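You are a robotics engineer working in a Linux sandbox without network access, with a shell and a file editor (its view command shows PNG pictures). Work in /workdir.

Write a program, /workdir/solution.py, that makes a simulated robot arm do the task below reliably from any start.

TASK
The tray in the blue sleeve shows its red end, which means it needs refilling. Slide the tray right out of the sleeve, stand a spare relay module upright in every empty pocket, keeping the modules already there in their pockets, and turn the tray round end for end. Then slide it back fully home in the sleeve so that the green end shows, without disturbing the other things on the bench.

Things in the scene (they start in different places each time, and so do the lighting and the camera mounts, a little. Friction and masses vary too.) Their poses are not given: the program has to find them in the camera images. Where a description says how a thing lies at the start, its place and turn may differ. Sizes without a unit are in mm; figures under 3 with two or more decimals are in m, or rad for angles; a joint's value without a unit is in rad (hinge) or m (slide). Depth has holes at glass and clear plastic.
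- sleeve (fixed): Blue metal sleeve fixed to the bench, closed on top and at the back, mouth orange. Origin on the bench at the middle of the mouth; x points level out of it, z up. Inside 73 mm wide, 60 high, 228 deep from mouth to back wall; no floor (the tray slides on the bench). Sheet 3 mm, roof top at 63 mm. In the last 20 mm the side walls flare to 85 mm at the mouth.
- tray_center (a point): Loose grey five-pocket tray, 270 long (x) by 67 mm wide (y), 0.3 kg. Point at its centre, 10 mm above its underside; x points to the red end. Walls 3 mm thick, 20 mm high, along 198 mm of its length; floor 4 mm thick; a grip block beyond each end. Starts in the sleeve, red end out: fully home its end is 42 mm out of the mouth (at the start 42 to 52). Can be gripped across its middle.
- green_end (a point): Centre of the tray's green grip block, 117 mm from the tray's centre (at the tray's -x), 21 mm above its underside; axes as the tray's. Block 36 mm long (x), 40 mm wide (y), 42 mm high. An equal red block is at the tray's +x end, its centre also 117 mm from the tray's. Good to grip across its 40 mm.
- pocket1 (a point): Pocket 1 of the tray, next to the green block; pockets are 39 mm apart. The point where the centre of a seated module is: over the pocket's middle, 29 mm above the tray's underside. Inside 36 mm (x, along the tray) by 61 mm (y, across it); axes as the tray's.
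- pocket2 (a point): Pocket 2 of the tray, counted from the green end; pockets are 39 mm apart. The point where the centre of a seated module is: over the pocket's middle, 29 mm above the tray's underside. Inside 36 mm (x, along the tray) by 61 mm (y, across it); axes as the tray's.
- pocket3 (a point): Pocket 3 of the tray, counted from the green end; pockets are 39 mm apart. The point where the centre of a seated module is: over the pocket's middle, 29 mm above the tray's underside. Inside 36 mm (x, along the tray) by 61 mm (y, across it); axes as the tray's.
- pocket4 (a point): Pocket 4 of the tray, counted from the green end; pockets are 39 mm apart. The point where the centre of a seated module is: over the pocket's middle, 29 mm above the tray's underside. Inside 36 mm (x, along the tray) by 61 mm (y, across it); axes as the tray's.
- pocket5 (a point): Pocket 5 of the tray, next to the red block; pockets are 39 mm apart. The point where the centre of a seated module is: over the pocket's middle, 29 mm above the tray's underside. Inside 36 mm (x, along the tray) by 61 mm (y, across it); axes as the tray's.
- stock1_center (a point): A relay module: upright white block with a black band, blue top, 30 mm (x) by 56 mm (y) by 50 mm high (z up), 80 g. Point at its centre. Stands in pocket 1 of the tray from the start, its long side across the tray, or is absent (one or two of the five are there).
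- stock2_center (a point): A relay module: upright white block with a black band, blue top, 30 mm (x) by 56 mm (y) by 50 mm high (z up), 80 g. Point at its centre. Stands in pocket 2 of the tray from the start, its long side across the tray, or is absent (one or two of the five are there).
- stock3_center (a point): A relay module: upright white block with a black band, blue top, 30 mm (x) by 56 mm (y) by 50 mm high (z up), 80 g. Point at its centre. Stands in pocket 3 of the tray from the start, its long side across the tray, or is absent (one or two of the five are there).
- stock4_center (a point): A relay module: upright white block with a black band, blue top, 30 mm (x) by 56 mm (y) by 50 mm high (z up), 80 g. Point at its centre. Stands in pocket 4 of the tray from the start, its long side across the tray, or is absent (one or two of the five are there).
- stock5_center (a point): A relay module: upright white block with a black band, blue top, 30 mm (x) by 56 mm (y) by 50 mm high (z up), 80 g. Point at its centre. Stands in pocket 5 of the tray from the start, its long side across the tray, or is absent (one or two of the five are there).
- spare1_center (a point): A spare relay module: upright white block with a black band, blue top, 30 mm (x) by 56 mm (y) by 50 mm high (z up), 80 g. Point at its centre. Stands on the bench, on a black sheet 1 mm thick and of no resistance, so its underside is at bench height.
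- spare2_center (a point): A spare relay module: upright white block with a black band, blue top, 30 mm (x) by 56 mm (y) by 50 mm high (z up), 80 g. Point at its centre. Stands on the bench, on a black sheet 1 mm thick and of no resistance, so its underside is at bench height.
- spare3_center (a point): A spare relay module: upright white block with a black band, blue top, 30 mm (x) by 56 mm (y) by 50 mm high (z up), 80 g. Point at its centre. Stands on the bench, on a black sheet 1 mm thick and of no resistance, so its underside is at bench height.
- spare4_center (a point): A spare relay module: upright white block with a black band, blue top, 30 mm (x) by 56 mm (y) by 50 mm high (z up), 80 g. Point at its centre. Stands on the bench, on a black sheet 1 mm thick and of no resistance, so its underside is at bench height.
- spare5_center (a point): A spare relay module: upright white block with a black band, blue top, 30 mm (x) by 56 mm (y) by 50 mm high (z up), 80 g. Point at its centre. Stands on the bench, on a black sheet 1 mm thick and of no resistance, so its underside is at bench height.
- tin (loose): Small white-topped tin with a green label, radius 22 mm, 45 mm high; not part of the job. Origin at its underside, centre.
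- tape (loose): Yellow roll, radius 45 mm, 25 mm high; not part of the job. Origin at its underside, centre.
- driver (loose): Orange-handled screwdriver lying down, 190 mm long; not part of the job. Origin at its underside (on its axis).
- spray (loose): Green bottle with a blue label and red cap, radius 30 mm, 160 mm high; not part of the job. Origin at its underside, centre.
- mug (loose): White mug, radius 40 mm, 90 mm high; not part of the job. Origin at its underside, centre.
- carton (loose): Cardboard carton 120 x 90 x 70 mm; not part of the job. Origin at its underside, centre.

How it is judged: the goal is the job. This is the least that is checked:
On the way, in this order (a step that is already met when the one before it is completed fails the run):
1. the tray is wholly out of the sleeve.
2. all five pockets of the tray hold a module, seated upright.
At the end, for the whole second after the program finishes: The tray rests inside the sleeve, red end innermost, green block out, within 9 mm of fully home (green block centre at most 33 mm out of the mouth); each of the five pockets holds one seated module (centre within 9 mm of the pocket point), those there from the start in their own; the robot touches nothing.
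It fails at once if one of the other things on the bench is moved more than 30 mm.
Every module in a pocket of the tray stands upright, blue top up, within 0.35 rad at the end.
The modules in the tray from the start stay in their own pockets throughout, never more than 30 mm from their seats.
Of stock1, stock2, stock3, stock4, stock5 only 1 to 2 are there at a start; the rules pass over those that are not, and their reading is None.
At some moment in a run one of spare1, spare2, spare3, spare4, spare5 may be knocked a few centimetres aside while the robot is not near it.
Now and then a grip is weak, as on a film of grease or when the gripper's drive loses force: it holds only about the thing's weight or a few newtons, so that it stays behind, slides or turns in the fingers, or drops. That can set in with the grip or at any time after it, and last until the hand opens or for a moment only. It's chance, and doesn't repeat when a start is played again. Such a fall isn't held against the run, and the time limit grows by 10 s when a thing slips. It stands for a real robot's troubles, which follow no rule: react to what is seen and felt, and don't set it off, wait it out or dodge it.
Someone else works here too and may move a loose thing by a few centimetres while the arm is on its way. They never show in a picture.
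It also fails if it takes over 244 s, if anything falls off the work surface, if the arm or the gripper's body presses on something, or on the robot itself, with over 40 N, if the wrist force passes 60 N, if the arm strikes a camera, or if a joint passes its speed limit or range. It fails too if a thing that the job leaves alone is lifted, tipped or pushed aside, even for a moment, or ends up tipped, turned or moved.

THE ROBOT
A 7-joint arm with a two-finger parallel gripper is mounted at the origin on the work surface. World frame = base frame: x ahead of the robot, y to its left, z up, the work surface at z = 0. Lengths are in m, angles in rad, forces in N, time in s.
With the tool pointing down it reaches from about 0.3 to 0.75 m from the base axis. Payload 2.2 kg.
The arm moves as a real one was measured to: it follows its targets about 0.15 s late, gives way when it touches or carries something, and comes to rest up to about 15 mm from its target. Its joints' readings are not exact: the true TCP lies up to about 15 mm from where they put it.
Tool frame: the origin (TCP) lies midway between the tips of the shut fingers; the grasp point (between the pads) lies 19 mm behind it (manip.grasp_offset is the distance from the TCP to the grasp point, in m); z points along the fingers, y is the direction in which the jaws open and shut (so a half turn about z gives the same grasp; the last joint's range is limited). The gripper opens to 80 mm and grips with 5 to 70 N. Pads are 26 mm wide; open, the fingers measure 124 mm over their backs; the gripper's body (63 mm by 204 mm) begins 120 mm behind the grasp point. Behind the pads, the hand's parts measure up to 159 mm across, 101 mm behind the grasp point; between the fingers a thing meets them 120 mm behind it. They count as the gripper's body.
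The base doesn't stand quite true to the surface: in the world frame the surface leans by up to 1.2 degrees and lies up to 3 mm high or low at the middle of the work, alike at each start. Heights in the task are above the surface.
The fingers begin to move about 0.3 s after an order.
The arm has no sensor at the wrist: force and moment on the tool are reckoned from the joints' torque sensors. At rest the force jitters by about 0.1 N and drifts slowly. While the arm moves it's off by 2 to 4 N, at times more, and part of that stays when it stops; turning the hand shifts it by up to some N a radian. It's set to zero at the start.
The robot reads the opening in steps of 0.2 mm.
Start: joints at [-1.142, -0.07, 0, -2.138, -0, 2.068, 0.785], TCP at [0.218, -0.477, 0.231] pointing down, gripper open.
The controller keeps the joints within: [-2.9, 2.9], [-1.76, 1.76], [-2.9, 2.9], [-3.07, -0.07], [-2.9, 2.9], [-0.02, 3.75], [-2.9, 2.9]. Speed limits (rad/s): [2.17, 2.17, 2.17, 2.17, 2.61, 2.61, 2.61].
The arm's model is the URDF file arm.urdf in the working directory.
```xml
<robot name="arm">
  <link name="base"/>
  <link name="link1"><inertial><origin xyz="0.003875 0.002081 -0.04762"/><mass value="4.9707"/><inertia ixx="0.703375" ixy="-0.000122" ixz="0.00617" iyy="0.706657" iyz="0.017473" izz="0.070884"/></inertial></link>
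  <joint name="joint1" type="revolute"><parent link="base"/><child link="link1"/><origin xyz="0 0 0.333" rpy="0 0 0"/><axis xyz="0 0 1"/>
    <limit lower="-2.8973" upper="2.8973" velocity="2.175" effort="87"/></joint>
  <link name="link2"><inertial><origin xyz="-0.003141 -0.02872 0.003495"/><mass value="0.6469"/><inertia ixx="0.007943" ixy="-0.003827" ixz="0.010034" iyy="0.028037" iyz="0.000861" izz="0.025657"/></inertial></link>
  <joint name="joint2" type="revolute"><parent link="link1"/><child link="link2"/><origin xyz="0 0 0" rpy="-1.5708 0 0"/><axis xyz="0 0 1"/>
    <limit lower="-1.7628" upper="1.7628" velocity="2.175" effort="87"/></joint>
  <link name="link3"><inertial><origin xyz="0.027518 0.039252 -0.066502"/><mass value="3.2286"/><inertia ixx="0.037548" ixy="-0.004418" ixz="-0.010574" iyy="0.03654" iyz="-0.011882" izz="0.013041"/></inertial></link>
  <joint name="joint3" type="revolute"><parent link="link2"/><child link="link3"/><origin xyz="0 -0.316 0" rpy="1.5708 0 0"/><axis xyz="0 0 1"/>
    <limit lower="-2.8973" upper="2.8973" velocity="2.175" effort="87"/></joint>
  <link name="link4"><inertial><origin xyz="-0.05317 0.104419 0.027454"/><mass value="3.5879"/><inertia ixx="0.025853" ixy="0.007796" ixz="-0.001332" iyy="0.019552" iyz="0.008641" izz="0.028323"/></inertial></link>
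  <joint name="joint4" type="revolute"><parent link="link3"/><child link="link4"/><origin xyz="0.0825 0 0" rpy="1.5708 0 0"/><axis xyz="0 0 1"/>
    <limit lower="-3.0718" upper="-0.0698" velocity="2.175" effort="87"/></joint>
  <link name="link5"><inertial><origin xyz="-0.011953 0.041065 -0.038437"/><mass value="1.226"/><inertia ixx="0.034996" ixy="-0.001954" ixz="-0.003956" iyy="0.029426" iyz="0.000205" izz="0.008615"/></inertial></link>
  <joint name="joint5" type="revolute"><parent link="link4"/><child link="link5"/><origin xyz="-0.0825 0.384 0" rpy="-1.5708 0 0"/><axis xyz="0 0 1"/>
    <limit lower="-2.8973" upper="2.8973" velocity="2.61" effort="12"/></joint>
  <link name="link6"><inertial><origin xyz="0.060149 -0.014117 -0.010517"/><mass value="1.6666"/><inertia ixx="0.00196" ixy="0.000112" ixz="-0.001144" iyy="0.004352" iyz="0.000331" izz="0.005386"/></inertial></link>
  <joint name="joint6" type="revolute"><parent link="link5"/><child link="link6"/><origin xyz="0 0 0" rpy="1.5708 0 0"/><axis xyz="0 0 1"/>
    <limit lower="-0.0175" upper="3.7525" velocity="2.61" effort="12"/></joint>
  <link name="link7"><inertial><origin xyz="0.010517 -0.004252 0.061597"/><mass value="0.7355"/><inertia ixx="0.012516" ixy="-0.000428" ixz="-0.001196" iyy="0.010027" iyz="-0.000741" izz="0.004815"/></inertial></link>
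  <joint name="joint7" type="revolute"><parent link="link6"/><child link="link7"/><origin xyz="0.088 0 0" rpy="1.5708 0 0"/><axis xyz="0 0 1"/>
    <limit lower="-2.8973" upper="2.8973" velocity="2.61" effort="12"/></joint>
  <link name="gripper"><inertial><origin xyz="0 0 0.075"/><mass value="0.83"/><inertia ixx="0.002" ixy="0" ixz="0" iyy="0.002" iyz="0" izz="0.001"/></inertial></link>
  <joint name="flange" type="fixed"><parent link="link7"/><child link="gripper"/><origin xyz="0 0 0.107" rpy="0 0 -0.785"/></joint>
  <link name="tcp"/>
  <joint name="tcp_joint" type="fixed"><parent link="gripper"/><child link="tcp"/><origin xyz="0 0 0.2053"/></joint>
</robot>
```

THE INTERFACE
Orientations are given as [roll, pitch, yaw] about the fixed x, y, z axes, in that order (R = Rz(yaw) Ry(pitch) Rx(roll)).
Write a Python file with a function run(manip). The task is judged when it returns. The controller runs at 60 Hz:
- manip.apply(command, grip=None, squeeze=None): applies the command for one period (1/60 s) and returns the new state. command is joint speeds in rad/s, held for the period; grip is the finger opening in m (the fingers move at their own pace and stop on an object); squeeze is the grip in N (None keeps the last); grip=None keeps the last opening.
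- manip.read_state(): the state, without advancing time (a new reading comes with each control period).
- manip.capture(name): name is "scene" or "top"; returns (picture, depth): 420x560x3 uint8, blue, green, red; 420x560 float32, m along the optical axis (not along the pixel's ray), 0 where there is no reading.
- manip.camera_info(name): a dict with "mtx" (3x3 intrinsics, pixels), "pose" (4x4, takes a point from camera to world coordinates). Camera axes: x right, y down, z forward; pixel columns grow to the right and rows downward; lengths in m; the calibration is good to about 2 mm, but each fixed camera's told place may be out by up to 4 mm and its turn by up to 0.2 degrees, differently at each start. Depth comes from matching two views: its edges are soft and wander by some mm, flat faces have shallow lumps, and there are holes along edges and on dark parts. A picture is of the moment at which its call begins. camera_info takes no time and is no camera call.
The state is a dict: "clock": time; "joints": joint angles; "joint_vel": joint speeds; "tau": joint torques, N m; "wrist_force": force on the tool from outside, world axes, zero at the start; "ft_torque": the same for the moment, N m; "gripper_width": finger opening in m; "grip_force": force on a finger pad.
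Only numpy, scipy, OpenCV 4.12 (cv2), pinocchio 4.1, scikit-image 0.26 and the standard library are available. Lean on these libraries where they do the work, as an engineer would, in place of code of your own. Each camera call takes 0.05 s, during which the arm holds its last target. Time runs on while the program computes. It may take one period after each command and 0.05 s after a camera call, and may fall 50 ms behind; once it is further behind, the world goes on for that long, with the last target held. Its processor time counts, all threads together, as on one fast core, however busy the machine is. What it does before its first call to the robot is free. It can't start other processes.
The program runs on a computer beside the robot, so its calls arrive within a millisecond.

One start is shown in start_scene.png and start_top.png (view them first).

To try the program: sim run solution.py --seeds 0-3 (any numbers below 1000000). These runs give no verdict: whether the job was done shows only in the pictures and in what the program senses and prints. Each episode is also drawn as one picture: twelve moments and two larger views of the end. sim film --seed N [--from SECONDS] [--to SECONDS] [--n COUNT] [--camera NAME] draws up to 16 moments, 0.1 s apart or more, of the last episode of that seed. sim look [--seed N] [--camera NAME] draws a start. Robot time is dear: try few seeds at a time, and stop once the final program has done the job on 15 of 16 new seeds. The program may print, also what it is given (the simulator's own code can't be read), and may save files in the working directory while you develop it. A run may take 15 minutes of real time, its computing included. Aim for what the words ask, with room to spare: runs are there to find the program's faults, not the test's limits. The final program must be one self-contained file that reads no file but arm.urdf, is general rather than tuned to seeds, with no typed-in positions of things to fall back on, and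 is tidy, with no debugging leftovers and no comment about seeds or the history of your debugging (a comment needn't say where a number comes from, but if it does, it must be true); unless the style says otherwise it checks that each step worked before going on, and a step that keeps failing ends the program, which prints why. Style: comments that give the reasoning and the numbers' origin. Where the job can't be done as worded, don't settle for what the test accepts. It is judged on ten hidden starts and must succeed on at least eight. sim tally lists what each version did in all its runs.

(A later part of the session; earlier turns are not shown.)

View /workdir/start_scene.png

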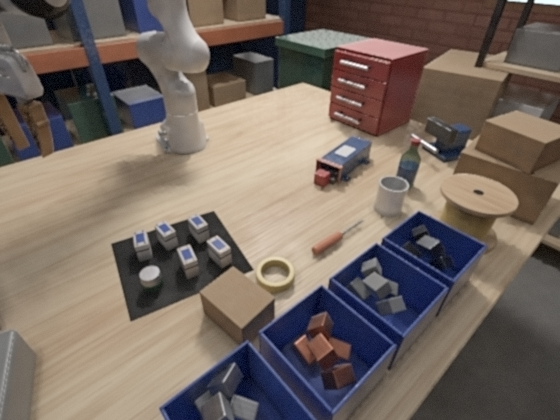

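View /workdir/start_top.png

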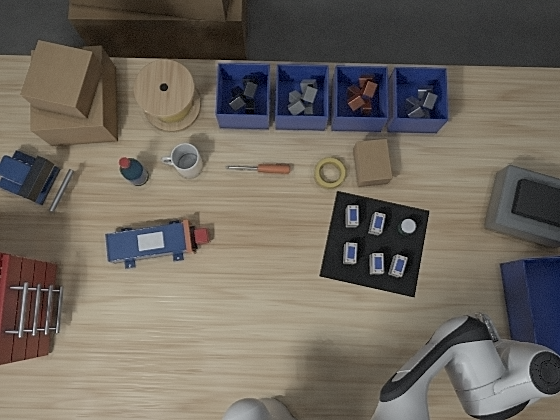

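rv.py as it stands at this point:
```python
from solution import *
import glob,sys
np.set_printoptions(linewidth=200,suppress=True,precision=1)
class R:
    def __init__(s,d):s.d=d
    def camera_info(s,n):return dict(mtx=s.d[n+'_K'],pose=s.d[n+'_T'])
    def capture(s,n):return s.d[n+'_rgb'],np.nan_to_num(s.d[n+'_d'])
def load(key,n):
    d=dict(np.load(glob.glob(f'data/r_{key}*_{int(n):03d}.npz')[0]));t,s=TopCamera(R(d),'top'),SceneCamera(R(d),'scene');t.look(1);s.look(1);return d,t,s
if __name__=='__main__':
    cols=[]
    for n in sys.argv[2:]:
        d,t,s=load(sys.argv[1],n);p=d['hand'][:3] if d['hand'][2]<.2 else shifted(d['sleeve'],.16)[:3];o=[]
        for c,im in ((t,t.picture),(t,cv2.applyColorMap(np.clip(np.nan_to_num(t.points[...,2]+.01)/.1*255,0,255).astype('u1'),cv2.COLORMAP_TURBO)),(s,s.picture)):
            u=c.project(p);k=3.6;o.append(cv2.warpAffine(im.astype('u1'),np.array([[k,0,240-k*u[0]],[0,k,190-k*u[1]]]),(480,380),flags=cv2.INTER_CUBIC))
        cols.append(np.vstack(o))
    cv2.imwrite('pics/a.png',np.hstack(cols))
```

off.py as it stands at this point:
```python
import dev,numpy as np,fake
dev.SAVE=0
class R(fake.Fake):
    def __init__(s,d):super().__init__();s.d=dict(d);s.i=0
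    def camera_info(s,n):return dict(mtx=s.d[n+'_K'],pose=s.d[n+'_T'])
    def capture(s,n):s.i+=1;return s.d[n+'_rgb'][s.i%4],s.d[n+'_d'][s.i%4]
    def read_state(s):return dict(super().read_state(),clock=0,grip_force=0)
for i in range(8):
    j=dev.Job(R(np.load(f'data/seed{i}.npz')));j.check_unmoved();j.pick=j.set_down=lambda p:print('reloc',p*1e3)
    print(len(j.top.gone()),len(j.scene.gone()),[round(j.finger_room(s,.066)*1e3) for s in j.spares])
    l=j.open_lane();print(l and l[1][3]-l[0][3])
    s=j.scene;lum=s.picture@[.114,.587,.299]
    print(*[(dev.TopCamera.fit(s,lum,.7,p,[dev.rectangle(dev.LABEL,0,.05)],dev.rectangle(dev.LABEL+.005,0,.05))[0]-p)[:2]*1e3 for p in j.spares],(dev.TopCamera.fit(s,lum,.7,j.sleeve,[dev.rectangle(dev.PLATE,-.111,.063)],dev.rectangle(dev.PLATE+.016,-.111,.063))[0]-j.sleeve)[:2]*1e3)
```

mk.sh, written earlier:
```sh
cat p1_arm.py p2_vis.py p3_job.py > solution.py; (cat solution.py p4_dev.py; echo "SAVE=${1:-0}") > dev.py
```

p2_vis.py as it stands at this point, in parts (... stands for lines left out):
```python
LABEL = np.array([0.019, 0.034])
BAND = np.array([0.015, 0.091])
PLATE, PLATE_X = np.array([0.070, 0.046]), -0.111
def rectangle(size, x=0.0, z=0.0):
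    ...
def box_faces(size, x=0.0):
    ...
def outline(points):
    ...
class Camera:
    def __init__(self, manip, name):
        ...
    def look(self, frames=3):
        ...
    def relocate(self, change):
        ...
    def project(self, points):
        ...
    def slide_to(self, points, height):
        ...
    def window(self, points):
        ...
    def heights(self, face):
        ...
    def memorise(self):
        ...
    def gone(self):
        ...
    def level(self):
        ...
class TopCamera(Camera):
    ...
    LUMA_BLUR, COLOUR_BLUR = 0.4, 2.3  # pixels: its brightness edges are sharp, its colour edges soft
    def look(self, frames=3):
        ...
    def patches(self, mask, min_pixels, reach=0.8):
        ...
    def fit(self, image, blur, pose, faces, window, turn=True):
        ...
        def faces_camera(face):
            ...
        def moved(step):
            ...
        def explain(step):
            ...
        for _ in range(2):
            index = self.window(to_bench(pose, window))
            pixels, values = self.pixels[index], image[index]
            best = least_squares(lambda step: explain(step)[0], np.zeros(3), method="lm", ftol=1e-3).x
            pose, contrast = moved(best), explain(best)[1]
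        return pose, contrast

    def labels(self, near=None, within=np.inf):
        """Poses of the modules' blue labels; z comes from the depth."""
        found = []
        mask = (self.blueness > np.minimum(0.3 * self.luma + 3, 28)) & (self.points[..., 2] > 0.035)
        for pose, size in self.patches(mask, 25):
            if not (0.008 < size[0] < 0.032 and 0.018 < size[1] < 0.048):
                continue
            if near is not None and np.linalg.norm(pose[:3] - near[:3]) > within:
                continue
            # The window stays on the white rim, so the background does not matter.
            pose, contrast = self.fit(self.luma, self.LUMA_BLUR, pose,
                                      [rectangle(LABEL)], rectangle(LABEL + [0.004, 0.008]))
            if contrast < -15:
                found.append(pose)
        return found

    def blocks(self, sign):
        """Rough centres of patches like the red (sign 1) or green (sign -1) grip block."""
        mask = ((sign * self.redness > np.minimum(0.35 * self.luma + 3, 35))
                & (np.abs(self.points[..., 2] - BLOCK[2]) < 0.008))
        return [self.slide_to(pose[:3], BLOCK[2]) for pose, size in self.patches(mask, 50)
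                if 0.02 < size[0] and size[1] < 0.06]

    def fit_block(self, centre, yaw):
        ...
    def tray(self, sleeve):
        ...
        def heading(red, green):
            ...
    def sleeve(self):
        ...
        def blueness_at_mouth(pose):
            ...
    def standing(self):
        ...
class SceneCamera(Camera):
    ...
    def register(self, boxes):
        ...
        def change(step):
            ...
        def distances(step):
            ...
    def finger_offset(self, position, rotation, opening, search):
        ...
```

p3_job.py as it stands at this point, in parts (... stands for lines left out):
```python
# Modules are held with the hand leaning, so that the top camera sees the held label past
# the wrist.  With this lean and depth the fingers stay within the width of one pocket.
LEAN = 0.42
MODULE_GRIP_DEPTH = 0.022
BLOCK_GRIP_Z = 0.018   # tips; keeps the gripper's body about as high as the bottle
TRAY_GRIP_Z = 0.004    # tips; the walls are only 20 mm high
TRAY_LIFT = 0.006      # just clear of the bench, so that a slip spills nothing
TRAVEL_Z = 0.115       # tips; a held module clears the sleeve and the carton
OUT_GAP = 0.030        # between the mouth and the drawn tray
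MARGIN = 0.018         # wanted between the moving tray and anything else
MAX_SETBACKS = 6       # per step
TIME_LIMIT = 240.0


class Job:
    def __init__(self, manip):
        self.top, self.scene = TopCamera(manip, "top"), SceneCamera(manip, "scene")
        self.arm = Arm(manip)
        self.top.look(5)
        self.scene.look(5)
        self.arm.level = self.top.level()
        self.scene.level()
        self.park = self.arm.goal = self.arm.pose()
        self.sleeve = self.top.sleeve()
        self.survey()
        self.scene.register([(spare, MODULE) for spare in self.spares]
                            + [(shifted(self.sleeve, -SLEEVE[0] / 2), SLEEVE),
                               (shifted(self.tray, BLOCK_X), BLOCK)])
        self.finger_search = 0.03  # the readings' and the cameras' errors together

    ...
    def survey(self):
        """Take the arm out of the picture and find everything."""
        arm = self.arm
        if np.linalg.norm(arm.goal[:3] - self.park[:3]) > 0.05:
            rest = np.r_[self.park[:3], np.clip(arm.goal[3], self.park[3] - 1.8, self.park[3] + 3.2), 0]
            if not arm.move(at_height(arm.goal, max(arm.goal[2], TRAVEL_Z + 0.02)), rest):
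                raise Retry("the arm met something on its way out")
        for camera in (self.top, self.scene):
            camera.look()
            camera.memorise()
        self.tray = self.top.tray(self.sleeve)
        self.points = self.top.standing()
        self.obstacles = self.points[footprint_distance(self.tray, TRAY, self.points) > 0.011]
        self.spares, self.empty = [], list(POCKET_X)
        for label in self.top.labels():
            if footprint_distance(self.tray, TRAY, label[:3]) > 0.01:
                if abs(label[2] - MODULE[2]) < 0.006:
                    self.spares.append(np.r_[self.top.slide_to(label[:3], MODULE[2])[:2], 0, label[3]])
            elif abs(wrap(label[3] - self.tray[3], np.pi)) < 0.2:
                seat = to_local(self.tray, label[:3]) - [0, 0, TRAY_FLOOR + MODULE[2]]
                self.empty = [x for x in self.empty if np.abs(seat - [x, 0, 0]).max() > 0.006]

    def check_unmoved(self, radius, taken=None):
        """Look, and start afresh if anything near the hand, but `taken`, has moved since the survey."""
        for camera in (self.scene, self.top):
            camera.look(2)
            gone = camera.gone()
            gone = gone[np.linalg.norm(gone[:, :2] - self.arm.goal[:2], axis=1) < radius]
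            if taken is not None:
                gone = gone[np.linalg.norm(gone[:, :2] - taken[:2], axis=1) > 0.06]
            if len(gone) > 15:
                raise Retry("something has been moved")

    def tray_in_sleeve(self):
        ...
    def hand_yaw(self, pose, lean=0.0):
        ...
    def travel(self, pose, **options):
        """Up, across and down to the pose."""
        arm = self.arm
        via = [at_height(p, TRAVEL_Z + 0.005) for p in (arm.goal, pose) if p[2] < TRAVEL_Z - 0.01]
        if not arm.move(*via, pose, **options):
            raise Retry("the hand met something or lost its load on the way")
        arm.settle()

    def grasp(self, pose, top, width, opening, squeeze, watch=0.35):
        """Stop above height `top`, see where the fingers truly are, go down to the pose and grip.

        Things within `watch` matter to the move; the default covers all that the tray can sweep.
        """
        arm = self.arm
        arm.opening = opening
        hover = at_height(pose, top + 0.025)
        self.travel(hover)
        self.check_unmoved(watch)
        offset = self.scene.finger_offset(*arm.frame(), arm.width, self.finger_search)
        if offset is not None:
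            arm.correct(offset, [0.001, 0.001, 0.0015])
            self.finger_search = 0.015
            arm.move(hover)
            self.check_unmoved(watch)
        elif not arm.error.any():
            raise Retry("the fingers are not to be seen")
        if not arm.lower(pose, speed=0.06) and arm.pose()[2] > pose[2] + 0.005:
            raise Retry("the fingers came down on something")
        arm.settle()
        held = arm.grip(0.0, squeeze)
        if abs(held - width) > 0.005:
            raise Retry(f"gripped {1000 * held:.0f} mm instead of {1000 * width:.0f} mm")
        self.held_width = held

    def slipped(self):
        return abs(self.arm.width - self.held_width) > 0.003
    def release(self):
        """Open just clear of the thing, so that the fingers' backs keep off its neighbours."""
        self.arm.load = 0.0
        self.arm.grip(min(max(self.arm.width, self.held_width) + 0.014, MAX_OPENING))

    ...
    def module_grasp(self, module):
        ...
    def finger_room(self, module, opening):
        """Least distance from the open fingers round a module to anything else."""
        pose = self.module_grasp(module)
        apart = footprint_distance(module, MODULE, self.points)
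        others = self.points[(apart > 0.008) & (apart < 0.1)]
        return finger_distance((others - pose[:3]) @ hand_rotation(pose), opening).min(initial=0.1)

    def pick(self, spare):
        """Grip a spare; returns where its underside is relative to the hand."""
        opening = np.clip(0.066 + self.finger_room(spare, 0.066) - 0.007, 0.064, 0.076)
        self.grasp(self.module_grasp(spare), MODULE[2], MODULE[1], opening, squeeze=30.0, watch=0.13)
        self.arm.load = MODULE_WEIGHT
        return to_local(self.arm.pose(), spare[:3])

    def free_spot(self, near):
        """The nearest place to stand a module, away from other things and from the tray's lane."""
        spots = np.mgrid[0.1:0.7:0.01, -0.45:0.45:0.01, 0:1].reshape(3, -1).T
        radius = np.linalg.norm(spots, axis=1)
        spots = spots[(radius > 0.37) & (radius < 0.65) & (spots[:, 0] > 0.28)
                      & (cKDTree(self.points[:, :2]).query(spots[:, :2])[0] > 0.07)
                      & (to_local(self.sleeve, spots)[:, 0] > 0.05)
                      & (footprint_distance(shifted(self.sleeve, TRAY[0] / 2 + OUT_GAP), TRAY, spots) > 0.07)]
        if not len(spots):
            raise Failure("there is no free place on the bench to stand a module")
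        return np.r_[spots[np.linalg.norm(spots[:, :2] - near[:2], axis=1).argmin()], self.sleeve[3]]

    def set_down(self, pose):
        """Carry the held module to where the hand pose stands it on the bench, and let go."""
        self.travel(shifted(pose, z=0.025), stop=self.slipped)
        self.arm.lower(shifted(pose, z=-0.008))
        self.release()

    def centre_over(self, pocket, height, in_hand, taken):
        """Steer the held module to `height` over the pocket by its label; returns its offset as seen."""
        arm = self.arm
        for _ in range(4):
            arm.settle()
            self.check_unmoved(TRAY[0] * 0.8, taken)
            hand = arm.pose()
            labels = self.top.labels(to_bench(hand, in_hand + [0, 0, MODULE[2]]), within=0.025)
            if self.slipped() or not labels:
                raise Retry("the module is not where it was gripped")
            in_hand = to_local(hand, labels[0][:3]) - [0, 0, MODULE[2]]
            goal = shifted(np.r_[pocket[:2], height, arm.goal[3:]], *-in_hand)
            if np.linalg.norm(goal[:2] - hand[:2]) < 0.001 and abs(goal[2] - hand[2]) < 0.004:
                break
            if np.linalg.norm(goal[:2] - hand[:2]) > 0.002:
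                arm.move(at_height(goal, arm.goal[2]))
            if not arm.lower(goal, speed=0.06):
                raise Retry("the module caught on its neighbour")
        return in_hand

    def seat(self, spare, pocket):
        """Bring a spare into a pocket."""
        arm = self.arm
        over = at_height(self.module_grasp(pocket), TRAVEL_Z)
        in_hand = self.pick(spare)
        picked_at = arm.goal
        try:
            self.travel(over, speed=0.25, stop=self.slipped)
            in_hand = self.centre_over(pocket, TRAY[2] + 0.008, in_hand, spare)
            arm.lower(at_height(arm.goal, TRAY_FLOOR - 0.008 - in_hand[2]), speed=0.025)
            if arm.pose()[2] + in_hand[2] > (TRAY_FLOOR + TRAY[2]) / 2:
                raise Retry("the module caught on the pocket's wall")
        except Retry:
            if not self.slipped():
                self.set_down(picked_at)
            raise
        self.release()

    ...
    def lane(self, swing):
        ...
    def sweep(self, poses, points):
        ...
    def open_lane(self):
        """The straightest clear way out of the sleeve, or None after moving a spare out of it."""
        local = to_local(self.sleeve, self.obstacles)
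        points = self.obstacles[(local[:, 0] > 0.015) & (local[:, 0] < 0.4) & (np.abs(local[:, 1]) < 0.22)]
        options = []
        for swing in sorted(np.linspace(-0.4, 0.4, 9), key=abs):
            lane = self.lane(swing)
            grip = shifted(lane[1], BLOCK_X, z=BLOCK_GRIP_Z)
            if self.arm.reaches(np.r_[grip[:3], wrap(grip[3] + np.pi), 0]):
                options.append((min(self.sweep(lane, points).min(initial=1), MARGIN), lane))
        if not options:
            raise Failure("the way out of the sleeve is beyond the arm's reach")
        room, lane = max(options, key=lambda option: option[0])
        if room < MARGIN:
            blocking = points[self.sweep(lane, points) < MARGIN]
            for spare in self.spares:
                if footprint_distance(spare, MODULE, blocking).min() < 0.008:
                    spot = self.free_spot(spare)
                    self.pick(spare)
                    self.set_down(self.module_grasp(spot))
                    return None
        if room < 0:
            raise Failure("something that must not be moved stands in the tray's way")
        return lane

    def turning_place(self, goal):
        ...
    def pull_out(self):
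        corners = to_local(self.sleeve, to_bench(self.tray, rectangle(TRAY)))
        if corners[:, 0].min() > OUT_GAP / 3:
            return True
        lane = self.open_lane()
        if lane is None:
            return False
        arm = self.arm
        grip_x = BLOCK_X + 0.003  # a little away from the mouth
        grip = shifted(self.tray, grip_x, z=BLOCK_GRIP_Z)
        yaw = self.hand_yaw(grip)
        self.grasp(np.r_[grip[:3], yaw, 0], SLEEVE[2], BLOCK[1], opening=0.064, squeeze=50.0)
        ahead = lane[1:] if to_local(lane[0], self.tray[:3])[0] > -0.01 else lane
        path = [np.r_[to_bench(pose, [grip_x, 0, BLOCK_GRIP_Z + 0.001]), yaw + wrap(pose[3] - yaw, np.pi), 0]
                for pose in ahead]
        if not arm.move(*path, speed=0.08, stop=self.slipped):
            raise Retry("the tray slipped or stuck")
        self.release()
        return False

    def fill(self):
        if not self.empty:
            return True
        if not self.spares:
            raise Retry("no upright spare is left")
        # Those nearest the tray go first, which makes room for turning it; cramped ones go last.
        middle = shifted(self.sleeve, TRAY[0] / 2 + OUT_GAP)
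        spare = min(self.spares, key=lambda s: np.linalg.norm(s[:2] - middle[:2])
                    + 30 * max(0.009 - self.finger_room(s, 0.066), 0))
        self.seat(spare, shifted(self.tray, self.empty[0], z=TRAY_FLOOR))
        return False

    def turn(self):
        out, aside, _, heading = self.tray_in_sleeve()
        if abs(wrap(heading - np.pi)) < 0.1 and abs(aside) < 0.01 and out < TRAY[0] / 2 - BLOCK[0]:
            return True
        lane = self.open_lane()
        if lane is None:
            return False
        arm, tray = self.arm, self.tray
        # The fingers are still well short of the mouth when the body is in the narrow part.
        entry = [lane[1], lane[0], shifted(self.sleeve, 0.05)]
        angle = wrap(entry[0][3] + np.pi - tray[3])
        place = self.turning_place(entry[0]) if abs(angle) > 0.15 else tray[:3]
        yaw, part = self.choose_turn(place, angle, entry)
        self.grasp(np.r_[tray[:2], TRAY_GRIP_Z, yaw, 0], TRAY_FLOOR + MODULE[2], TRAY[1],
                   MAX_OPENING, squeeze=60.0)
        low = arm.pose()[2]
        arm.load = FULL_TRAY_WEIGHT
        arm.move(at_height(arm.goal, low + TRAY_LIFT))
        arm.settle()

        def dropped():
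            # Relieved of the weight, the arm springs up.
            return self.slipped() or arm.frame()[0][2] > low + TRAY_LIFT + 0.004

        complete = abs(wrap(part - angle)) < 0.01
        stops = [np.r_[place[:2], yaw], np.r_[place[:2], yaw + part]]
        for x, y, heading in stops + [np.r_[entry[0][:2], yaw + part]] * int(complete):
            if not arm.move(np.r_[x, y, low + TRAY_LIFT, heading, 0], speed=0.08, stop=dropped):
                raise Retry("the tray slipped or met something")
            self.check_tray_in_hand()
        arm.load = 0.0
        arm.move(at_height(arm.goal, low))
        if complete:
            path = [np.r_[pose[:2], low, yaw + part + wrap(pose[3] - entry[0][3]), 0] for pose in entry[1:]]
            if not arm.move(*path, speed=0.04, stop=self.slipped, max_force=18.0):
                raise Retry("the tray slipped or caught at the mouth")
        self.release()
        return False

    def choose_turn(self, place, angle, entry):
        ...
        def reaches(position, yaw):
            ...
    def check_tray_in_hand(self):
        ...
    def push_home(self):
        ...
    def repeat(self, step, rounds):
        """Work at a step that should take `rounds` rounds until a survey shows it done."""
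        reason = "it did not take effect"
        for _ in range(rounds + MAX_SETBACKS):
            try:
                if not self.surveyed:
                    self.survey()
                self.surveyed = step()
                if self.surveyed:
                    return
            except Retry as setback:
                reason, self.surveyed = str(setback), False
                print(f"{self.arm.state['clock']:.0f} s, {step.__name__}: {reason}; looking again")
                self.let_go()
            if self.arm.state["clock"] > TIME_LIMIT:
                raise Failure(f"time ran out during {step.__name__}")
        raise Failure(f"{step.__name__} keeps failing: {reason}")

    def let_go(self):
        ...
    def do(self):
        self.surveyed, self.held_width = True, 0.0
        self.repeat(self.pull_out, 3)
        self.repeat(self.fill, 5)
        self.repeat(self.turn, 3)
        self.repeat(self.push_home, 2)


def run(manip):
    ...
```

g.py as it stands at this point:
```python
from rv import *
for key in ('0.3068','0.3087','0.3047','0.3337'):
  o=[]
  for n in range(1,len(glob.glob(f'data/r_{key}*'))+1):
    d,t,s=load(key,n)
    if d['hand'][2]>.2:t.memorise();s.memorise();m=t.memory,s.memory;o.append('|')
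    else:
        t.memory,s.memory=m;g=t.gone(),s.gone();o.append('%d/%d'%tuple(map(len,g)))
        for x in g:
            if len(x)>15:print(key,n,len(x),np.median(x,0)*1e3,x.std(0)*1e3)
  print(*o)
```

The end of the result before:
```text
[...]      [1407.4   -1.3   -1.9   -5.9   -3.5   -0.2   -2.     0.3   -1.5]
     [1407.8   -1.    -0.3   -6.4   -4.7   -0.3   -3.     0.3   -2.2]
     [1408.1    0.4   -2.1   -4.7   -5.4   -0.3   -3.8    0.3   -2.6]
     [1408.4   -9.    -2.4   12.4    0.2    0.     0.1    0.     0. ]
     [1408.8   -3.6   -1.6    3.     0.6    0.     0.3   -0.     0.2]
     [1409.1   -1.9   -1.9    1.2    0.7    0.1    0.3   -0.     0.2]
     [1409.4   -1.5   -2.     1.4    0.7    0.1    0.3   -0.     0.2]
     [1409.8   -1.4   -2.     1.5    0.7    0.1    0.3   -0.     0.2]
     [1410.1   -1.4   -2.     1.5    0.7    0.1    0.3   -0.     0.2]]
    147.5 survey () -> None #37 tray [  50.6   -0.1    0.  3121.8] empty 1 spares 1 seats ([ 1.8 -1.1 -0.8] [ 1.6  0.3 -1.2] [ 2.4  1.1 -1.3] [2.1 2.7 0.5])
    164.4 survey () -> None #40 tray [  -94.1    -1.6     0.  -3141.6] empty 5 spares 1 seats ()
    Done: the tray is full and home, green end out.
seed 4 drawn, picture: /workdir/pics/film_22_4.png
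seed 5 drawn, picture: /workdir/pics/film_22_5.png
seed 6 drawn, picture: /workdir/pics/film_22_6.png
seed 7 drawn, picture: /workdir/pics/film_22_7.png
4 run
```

```bash
cd /workdir; python3 rv.py 0.3113 7 17 20; cp pics/a.png pics/b.png; python3 rv.py 0.3248 18; cp pics/a.png pics/c.png; python3 rv.py 0.2940 17; python3 -c "
import cv2,numpy as np
cv2.imwrite('pics/a.png',np.hstack([cv2.imread('pics/b.png')[:,:960]]+[cv2.imread(f'pics/{x}.png') for x in 'ca']))"
```

View /workdir/pics/a.png

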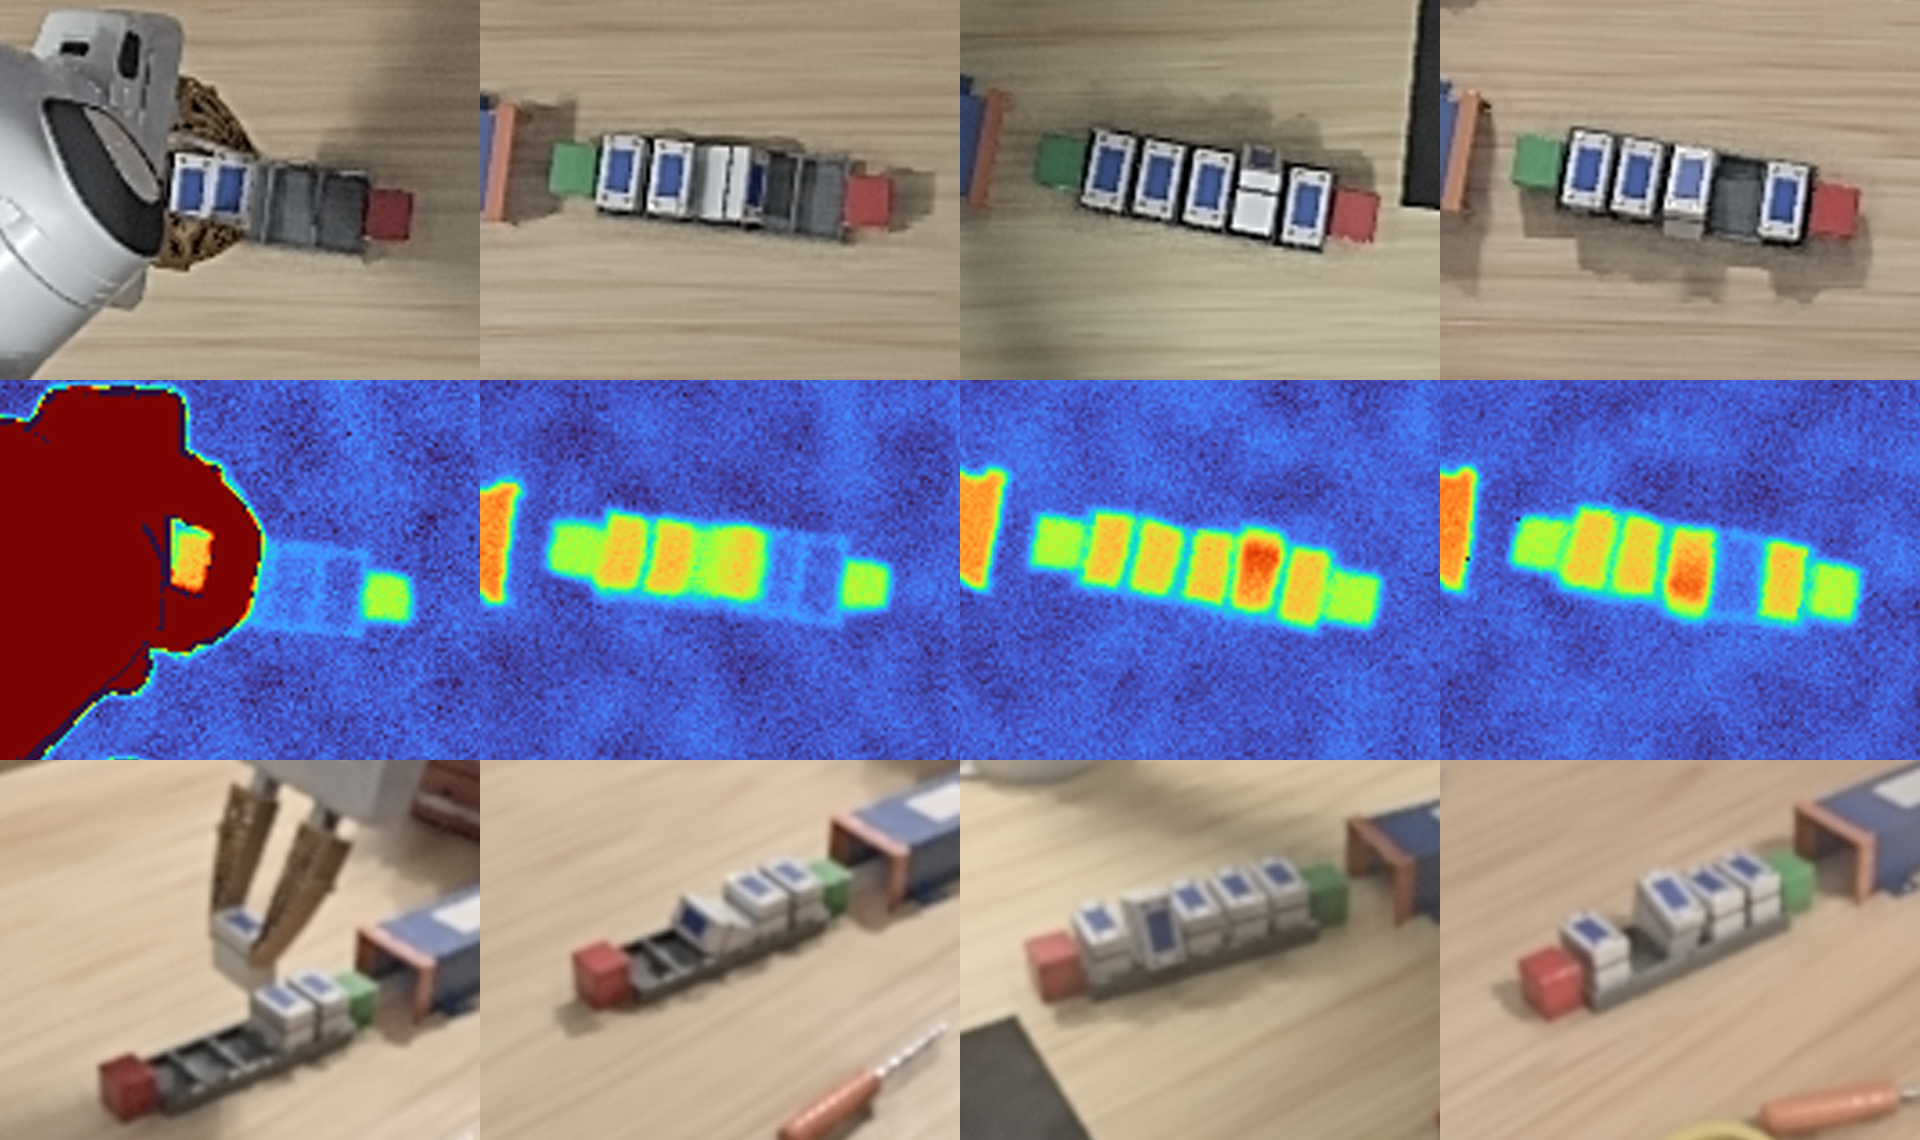

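```bash
cd /workdir; cat > ed.py <<'E'
def sub(f,*prs):
    s=open(f).read()
    for a,b in prs:
        assert a in s,a
        s=s.replace(a,b)
    open(f,'w').write(s)
def between(f,a,b,new):
    s=open(f).read();i=s.index(a);j=s.index(b,i);open(f,'w').write(s[:i]+new+s[j:])
E
python3 - <<'E'
from ed import *
between('p2_vis.py','    def labels(','            # The window stays','''    def labels(self, low=0.035, high=0.1):
        """Poses of the modules' blue labels between two heights; z comes from the depth."""
        found = []
        z = self.points[..., 2]
        # The blue bleeds into the white rim, and so into the next label, but the rim stays bright.
        mask = ((self.blueness > np.minimum(0.3 * self.luma + 3, 22)) & (z > low) & (z < high)
                & (self.luma < 0.8 * cv2.dilate(self.luma, np.ones((9, 9)))))
        for pose, size in self.patches(ndimage.binary_opening(mask, np.ones((3, 3))), 25):
            if not (0.008 < size[0] < 0.032 and 0.018 < size[1] < 0.048):
                continue
''')
sub('p2_vis.py',('    def blocks(self','''    def bare_faces(self):
        """Poses of the level faces of a module's size, which finds toppled modules too."""
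        found = []
        for height, face in ((MODULE[0], [MODULE[2], MODULE[1]]), (0.053, [MODULE[0], 0.053])):  # 50 or 56 mm
            mask = ndimage.binary_opening(np.abs(self.points[..., 2] - height) < 0.009, np.ones((4, 4)))
            # The soft edges take about 5 mm off each size.
            found += [pose for pose, size in self.patches(mask, 80)
                      if np.abs(size + 0.005 - face).max() < 0.008 and abs(pose[2] - height) < 0.006]
        return found

    def blocks(self'''))
J='p3_job.py'
between(J,'        self.spares, self.empty = [], list','    def check_unmoved','''        labels = self.top.labels()
        self.spares = [np.r_[self.top.slide_to(label[:3], MODULE[2])[:2], 0, label[3]] for label in labels
                       if self.on_bench(label) and abs(label[2] - MODULE[2]) < 0.006]
        self.empty = [x for x in POCKET_X if not any(self.is_seated(label, x) for label in labels)]
        self.filled_once |= set(POCKET_X) - set(self.empty)
        self.loose = self.spares + [face for face in self.top.bare_faces() if self.on_bench(face)]

    def on_bench(self, pose):
        return footprint_distance(self.tray, TRAY, pose[:3]) > 0.01

    def is_seated(self, label, pocket_x):
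        """The pocket leaves 3 mm of play; a module with one edge on a wall stands some 13 mm proud there."""
        top = shifted(self.tray, pocket_x, z=TRAY_FLOOR + MODULE[2])
        return (np.abs(to_local(top, label[:3])).max() < 0.006
                and abs(wrap(label[3] - top[3], np.pi)) < 0.2
                and np.percentile(self.top.heights(to_bench(top, rectangle(MODULE))), 90) < top[2] + 0.007)

    def points_of(self, module):
        """Surface points of a loose module, whichever face it rests on."""
        size = MODULE if abs(module[2] - MODULE[0]) > 0.01 else [MODULE[1]] * 2
        return self.points[footprint_distance(module, size, self.points) < 0.004]

    def litter(self):
        """Surface points of a module lying on the tray or askew in it, or None."""
        local = to_local(self.tray, self.points)
        extra = (local[:, 2] > TRAY[2] + 0.008) & (footprint_distance(self.tray, TRAY, self.points) < 0.025)
        known = [(shifted(self.tray, x, z=TRAY_FLOOR), MODULE) for x in self.filled_once]
        known += [(shifted(self.tray, x), BLOCK) for x in (-BLOCK_X, BLOCK_X)]
        known += [(spare, MODULE) for spare in self.spares]
        known += [(shifted(self.sleeve, -SLEEVE[0] / 2), np.r_[SLEEVE[0], BAND[1], SLEEVE[2]])]
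        for pose, size in known:
            extra &= (footprint_distance(pose, size, self.points) > 0.008) | (local[:, 2] > pose[2] + size[2] + 0.008)
        points = self.points[extra]
        # Specks of smeared edge have few neighbours.
        points = points[cKDTree(points).query_ball_point(points, 0.009, return_length=True) >= 9]
        return points if np.sum(footprint_distance(self.tray, TRAY, points) < 0) > 30 else None

''')
sub(J,("        self.survey()\n        self.scene.register","        self.filled_once = set()\n        self.survey()\n        self.scene.register"),
("TRAVEL_Z = 0.115 ","TRAVEL_Z = 0.110 "),("TIME_LIMIT = 240.0\n",""),
('''            if self.arm.state["clock"] > TIME_LIMIT:
                raise Failure(f"time ran out during {step.__name__}")
''',''),
("watch=0.35):","watch=0.35, tolerance=0.006):"),("abs(held - width) > 0.005","abs(held - width) > tolerance"),
('''        held = arm.grip(0.0, squeeze)
''','''        held = self.held_width = arm.grip(0.0, squeeze)
'''),
('''        self.held_width = held

    def slipped(self):
''','''        if arm.state["grip_force"] < squeeze / 3:
            raise Retry("the grip feels weak")

    def empty_handed(self):
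        return self.arm.width < MODULE[0] - 0.01

    def slipped(self):
'''),
("        arm.opening = opening\n","        arm.opening = self.clear_opening = opening\n"),
('''        self.arm.grip(min(max(self.arm.width, self.held_width) + 0.014, MAX_OPENING))''','''        self.arm.grip(min(self.arm.width + 0.014, MAX_OPENING))'''),
("self.clear_opening = ",""),
('''        pose = self.module_grasp(module)
        apart''','''        try:
            pose = self.module_grasp(module)
        except Retry:
            return -0.1
        apart'''),
("shifted(pose, z=0.025), stop=self.slipped)\n        self.arm.lower(shifted(pose, z=-0.008))","shifted(pose, z=0.025), speed=0.25, stop=self.empty_handed)\n        self.arm.lower(at_height(pose, 0.0))"),
("to where the hand pose stands it on the bench, and let go.","to the hand pose, feel for the bench and let go."),
('''            labels = self.top.labels(to_bench(hand, in_hand + [0, 0, MODULE[2]]), within=0.025)
            if self.slipped() or''','''            expected = to_bench(hand, in_hand + [0, 0, MODULE[2]])
            labels = [label for label in self.top.labels(expected[2] - 0.014, expected[2] + 0.014)
                      if np.linalg.norm(label[:2] - expected[:2]) < 0.015]
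            if self.empty_handed() or'''),
("speed=0.25, stop=self.slipped","speed=0.25, stop=self.empty_handed"),("if not self.slipped():","if not self.empty_handed():"),
('''            for spare in self.spares:
                if footprint_distance(spare, MODULE, blocking).min() < 0.008:
                    spot = self.free_spot(spare)
                    self.pick(spare)
                    self.set_down(self.module_grasp(spot))
''','''            for module in self.loose:
                if footprint_distance(module, MODULE, blocking).min() < 0.012:
                    self.move_aside(self.points_of(module))
'''),("after moving a spare out","after moving a module out"),
('''        arm.load = 0.0
        arm.move(at_height(arm.goal, low))
''','''        arm.move(at_height(arm.goal, low))
        arm.load = 0.0
'''),
('''    def centre_over(''','''    def move_aside(self, points):
        """Take a module, lying in any way and given by its surface points, to a free place."""
        top = np.percentile(points[:, 2], 95)
        pose, size = outline(points[points[:, 2] > top - MODULE_GRIP_DEPTH])
        floor = 0.0 if self.on_bench(pose) else TRAY[2]
        pose[2] = max(top - MODULE_GRIP_DEPTH - 0.004, floor + 0.005)
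        apart = cKDTree(points[:, :2]).query(self.points[:, :2], distance_upper_bound=0.1)[0]
        others = self.points[(apart > 0.005) & (apart < 0.1)]
        options = []
        for turn, width in ((0, size[1]), (np.pi / 2, size[0])):
            grip = np.r_[pose[:3], self.hand_yaw(pose + [0, 0, 0, turn]), 0]
            opening = min(width + 0.018, MAX_OPENING)
            room = finger_distance((others - grip[:3]) @ hand_rotation(grip), opening).min(initial=0.1)
            options.append((min(room, (MAX_OPENING - width) / 2, 0.008), grip, width, opening))
        room, grip, width, opening = max(options, key=lambda option: option[0])
        if room < 0:
            raise Retry("a module is in the way and the fingers do not fit round it")
        spot = self.free_spot(pose)
        # A tilted module squares up between the jaws, so its width is only roughly known.
        self.grasp(grip, max(top, SLEEVE[2]), width, opening, squeeze=30.0, watch=0.13, tolerance=0.025)
        self.arm.load = MODULE_WEIGHT
        self.set_down(np.r_[spot, grip[2:]])
        self.moved_aside.append(spot)

    def centre_over('''),
('''        if not self.empty:
            return True
''','''        if not self.pull_out():  # it may have been pushed back
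            return False
        litter = self.litter()
        if litter is not None:
            self.move_aside(litter)
            return False
        if not self.empty:
            return True
'''),
('''            return True
        lane = self.open_lane()
        if lane is None:
            return False
        arm, tray''','''            return True
        if abs(heading) < np.pi / 4 and not self.pull_out():
            return False
        for module in self.loose:
            # Beside the tray's middle the open fingers need room as well.
            points = self.points_of(module)
            if min(footprint_distance(self.tray, size, points).min() for size in (TRAY, [0.026, 0.135])) < 0.008:
                self.move_aside(points)
                return False
        lane = self.open_lane()
        if lane is None:
            return False
        arm, tray'''),
("        self.surveyed, self.held_width = True, 0.0\n",""),
("together\n","together\n        self.surveyed = True       # nothing has been touched since the last survey\n        self.held_width = 0.0\n        self.moved_aside = []\n"),
)
between(J,'    def free_spot','    def set_down','''    def free_spot(self, near):
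        """The nearest place (x, y) for a module, away from other things and from where the tray turns."""
        spots = np.mgrid[0.28:0.65:0.01, -0.45:0.45:0.01, 0:1].reshape(3, -1).T
        radius = np.linalg.norm(spots, axis=1)
        spots = spots[(radius > 0.37) & (radius < 0.68)
                      & (cKDTree(self.points[:, :2]).query(spots[:, :2])[0] > 0.075)
                      & (to_local(self.sleeve, spots)[:, 0] > 0)
                      & (np.linalg.norm(spots - self.lane(0)[1][:3], axis=1) > TRAY[0] / 2 + 0.055), :2]
        if not len(spots):
            raise Failure("there is no free place on the bench to stand a module")
        return spots[np.linalg.norm(spots - near[:2], axis=1).argmin()]

''')
between(J,'        # Those nearest the tray go','    def turn(','''        spare = min(self.spares, key=self.rank)
        if self.finger_room(spare, 0.066) < 0.003:
            self.move_aside(self.points_of(spare))  # the fingers may fit the other way round
        else:
            self.seat(spare, shifted(self.tray, self.empty[0], z=TRAY_FLOOR))
        return False

''')
sub(J,('''    def pick(self''','''    def rank(self, spare):
        """Spares already handled go first, then those nearest to where the tray turns; cramped ones last."""
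        handled = any(np.linalg.norm(spare[:2] - spot) < 0.03 for spot in self.moved_aside)
        return (np.linalg.norm(spare[:2] - self.lane(0)[1][:2]) - 0.2 * handled
                + 50 * max(0.009 - self.finger_room(spare, 0.066), 0))

    def pick(self'''))
s=open('p4_dev.py').read();s=s[:s.index('_ot2=')]+"_t(Job,'move_aside',args=False)\n";open('p4_dev.py','w').write(s)
E
sh mk.sh 1; cat > g.py <<'E'
from rv import *
for key in ('0.3248','0.3113','0.3042','0.2940'):
  j=Job.__new__(Job);j.filled_once=set()
  class A:goal=np.zeros(5)
  j.arm=A;j.park=A.goal
  for n in range(1,len(glob.glob(f'data/r_{key}*'))+1):
    d,j.top,j.scene=load(key,n);j.sleeve=d['sleeve'];h=d['hand']
    if h[2]>.2:
        j.survey();l=j.litter()
        print(key,n,'empty',len(j.empty),'spares',len(j.spares),'faces',len(j.loose)-len(j.spares),np.array([np.percentile(j.top.heights(to_bench(shifted(j.tray,x,z=.054),rectangle(MODULE))),90) for x in POCKET_X])*1e3,None if l is None else (len(l),outline(l)[1]*1e3),[f*1e3 for f in j.loose if min([np.linalg.norm((f-s)[:2]) for s in j.spares]+[1])>.01])
    elif d['w']<.06:
        e=to_bench(h,[.005,0,.022]);print('    held',[(l[:3]-e)*1e3 for l in j.top.labels(e[2]-.014,e[2]+.014)])
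E
python3 g.py; sed -i 's/j.pick=j.set_down=.*/j.grasp=j.set_down=lambda p,*a,**k:print("reloc",p*1e3)/; /^    s=j.scene/,$d' off.py; python3 off.py
```

```text
0.3248 1 empty 5 spares 5 faces 5 [64.1 66.9 66.7 64.7 62.6] None []
0.3248 4 empty 3 spares 5 faces 4 [10.3  7.9 54.8  9.1 56.2] None []
    held [array([-2. ,  0.3,  2. ])]
    held [array([-2.3,  0. ,  3.5])]
0.3248 9 empty 2 spares 4 faces 4 [56.7  7.3 55.4  9.6 56.6] None []
    held [array([-1.4,  0.7,  0.4])]
    held [array([-1.4,  0.3,  1.9])]
0.3248 14 empty 1 spares 3 faces 3 [55.6 55.5 55.2 10.  55.4] None []
    held [array([-2. ,  1.6, -1.5])]
0.3248 18 empty 1 spares 2 faces 2 [56.2 54.4 55.6 70.5 55.5] (188, array([27.5, 59.7])) []
    held [array([-1.3,  1. , -0.9])]
0.3248 22 empty 1 spares 2 faces 2 [57.  54.8 56.1 69.2 56.3] (188, array([27.1, 59.7])) []
    held [array([-1. ,  0.9,  0. ])]
0.3248 26 empty 1 spares 2 faces 2 [55.7 54.1 55.3 70.8 56.2] (199, array([28.3, 60. ])) []
    held [array([-1. ,  0.9,  0.5])]
0.3248 30 empty 1 spares 2 faces 2 [55.3 54.4 56.3 70.6 56.2] (188, array([28.7, 56.9])) []
    held [array([-1. ,  0.8, -0.4])]
0.3248 34 empty 1 spares 2 faces 2 [56.3 55.1 54.9 70.7 56.5] (189, array([27.5, 59.3])) []
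    held [array([-0.9,  0.8,  0.5])]
0.3248 38 empty 1 spares 2 faces 1 [56.5 55.6 56.  70.5 55.9] (194, array([27.4, 59. ])) []
    held [array([-1.1,  0.9,  1. ])]
0.3248 42 empty 1 spares 2 faces 2 [56.1 55.7 55.8 68.5 55.7] (186, array([28.5, 56.8])) []
    held [array([-1. ,  1. ,  0.3])]
0.3248 46 empty 1 spares 2 faces 2 [56.6 54.9 54.7 69.6 55.9] (188, array([27.4, 58.2])) []
    held [array([-1. ,  1.1, -0.5])]
0.3113 1 empty 5 spares 5 faces 4 [65.8 66.  65.2 65.5 64.5] None []
0.3113 4 empty 3 spares 5 faces 5 [55.2 56.4 11.5  9.9  9.5] None []
    held [array([-2.7,  0.9,  1.2])]
0.3113 8 empty 3 spares 5 faces 5 [55.7 56.2 11.3  9.7  8.5] None []
    held [array([-2.7,  1.1, -0.4])]
0.3113 12 empty 3 spares 5 faces 4 [55.3 56.8 10.2  8.6  8.7] None []
    held [array([-2.7,  0.5, -1.9])]
    held []
0.3113 17 empty 3 spares 4 faces 3 [55.9 56.2 51.2 44.5  9.3] (303, array([48.1, 51.9])) []
    held [array([-3.7,  1.9,  2.9])]
0.3113 21 empty 3 spares 4 faces 4 [55.6 55.8 51.3 43.5  9.5] (302, array([45.8, 56.9])) []
    held [array([-4.2,  2.6,  2.6])]
0.3113 25 empty 3 spares 4 faces 4 [55.9 55.6 52.  44.8  9.1] (297, array([48. , 54.2])) []
    held [array([-3.9,  2. ,  2.2])]
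0.3113 29 empty 3 spares 4 faces 4 [55.7 56.4 51.1 44.8  8.6] (289, array([45.9, 51.4])) []
    held [array([-4.5,  2.7,  2.5])]
0.3113 33 empty 3 spares 4 faces 4 [55.9 55.1 51.5 42.6  8. ] (296, array([46.4, 56.2])) []
    held [array([-3.8,  2.5,  1.3])]
0.3113 37 empty 3 spares 4 faces 4 [55.2 55.4 52.3 43.6  9. ] (293, array([45.9, 51.1])) []
    held [array([-3.8,  2.6,  2. ])]
0.3113 41 empty 3 spares 4 faces 4 [55.8 55.9 51.9 44.3  9.4] (297, array([46.2, 55.3])) []
    held [array([-3.8,  2.5,  1.6])]
0.3113 44 empty 3 spares 4 faces 4 [56.3 56.2 51.8 42.5  8.7] (292, array([46. , 53.5])) []
0.3042 1 empty 5 spares 5 faces 5 [65.7 67.5 66.2 65.  63.2] None []
0.3042 4 empty 3 spares 5 faces 5 [56.5 12.1 55.5  9.8 11. ] None []
    held [array([-2.6, -0.3, -1.9])]
    held [array([-2.9, -0.8, -1. ])]
0.3042 9 empty 2 spares 4 faces 4 [56.2 54.9 55.4  9.1 10.7] None []
    held [array([-3.2,  1.9,  0.9])]
    held [array([ 44.5, 286. , -10.5]), array([-3.5,  1.5,  0.8])]
0.3042 14 empty 1 spares 3 faces 3 [56.7 55.4 56.  55.5 11.3] None []
    held [array([-3.3,  1.7,  0.7]), array([-304.8, -686.6,   -5.3])]
0.3042 18 empty 0 spares 2 faces 2 [55.5 54.3 55.2 56.5 55.4] None []
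0.3042 21 empty 1 spares 2 faces 3 [55.2 56.8 55.  55.4 65.2] None [array([535.6, 406.9,  59. , 131.9])]
0.3042 24 empty 5 spares 2 faces 2 [65.2 65.3 66.3 67.1 65.4] None []
0.2940 1 empty 5 spares 5 faces 5 [65.  65.3 65.3 65.6 64.8] None []
0.2940 4 empty 4 spares 5 faces 5 [11.9  7.8  8.9  9.4 54.8] None []
    held [array([-3.1,  1.2, -1.1])]
    held [array([-2.8,  0.8, -2.5])]
0.2940 9 empty 3 spares 4 faces 4 [55.3  8.4  8.3 10.6 55.8] None []
    held [array([-2.1,  1.1, -1.6])]
    held [array([-1.9,  0.7, -1.2])]
0.2940 14 empty 2 spares 3 faces 3 [54.9 55.8  9.8 10.5 54.7] None []
0.2940 17 empty 2 spares 2 faces 2 [54.8 54.5 66.8 11.3 55.5] (227, array([28.8, 61.7])) []
    held [array([-2. ,  1.5,  0.9])]
    held [array([-2.1,  1. ,  1.8])]
0.2940 22 empty 1 spares 1 faces 1 [54.  54.3 67.9 54.9 54.8] (214, array([28.1, 64.7])) []
    held [array([-2. ,  1.3, -0.1])]
0.2940 26 empty 1 spares 1 faces 1 [54.4 53.6 66.4 55.  54.9] (223, array([31.1, 65.4])) []
    held [array([-2.4,  1.4,  0.3])]
0.2940 30 empty 1 spares 1 faces 1 [55.7 54.8 66.6 55.  54.1] (218, array([29.5, 63.2])) []
    held [array([-2.5,  1.4,  1.1])]
0.2940 34 empty 0 spares 1 faces 1 [54.7 55.6 56.4 56.  54.4] None []
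0.2940 37 empty 1 spares 1 faces 1 [55.1 54.2 54.5 58.5 65.8] None []
0.2940 40 empty 5 spares 1 faces 1 [64.9 66.5 66.2 64.7 65.5] None []
0.0 survey () -> None #0 tray [-86.1   0.8   0.    0. ] empty 5 spares 5 seats ()
Traceback (most recent call last):
  File "/workdir/off.py", line 9, in <module>
    j=dev.Job(R(np.load(f'data/seed{i}.npz')));j.check_unmoved();j.grasp=j.set_down=lambda p,*a,**k:print("reloc",p*1e3)
                                               ~~~~~~~~~~~~~~~^^
  File "/workdir/dev.py", line 1095, in w
    r=o(self,*a,**k);j=_J['j']
TypeError: Job.check_unmoved() missing 1 required positional argument: 'radius'
```

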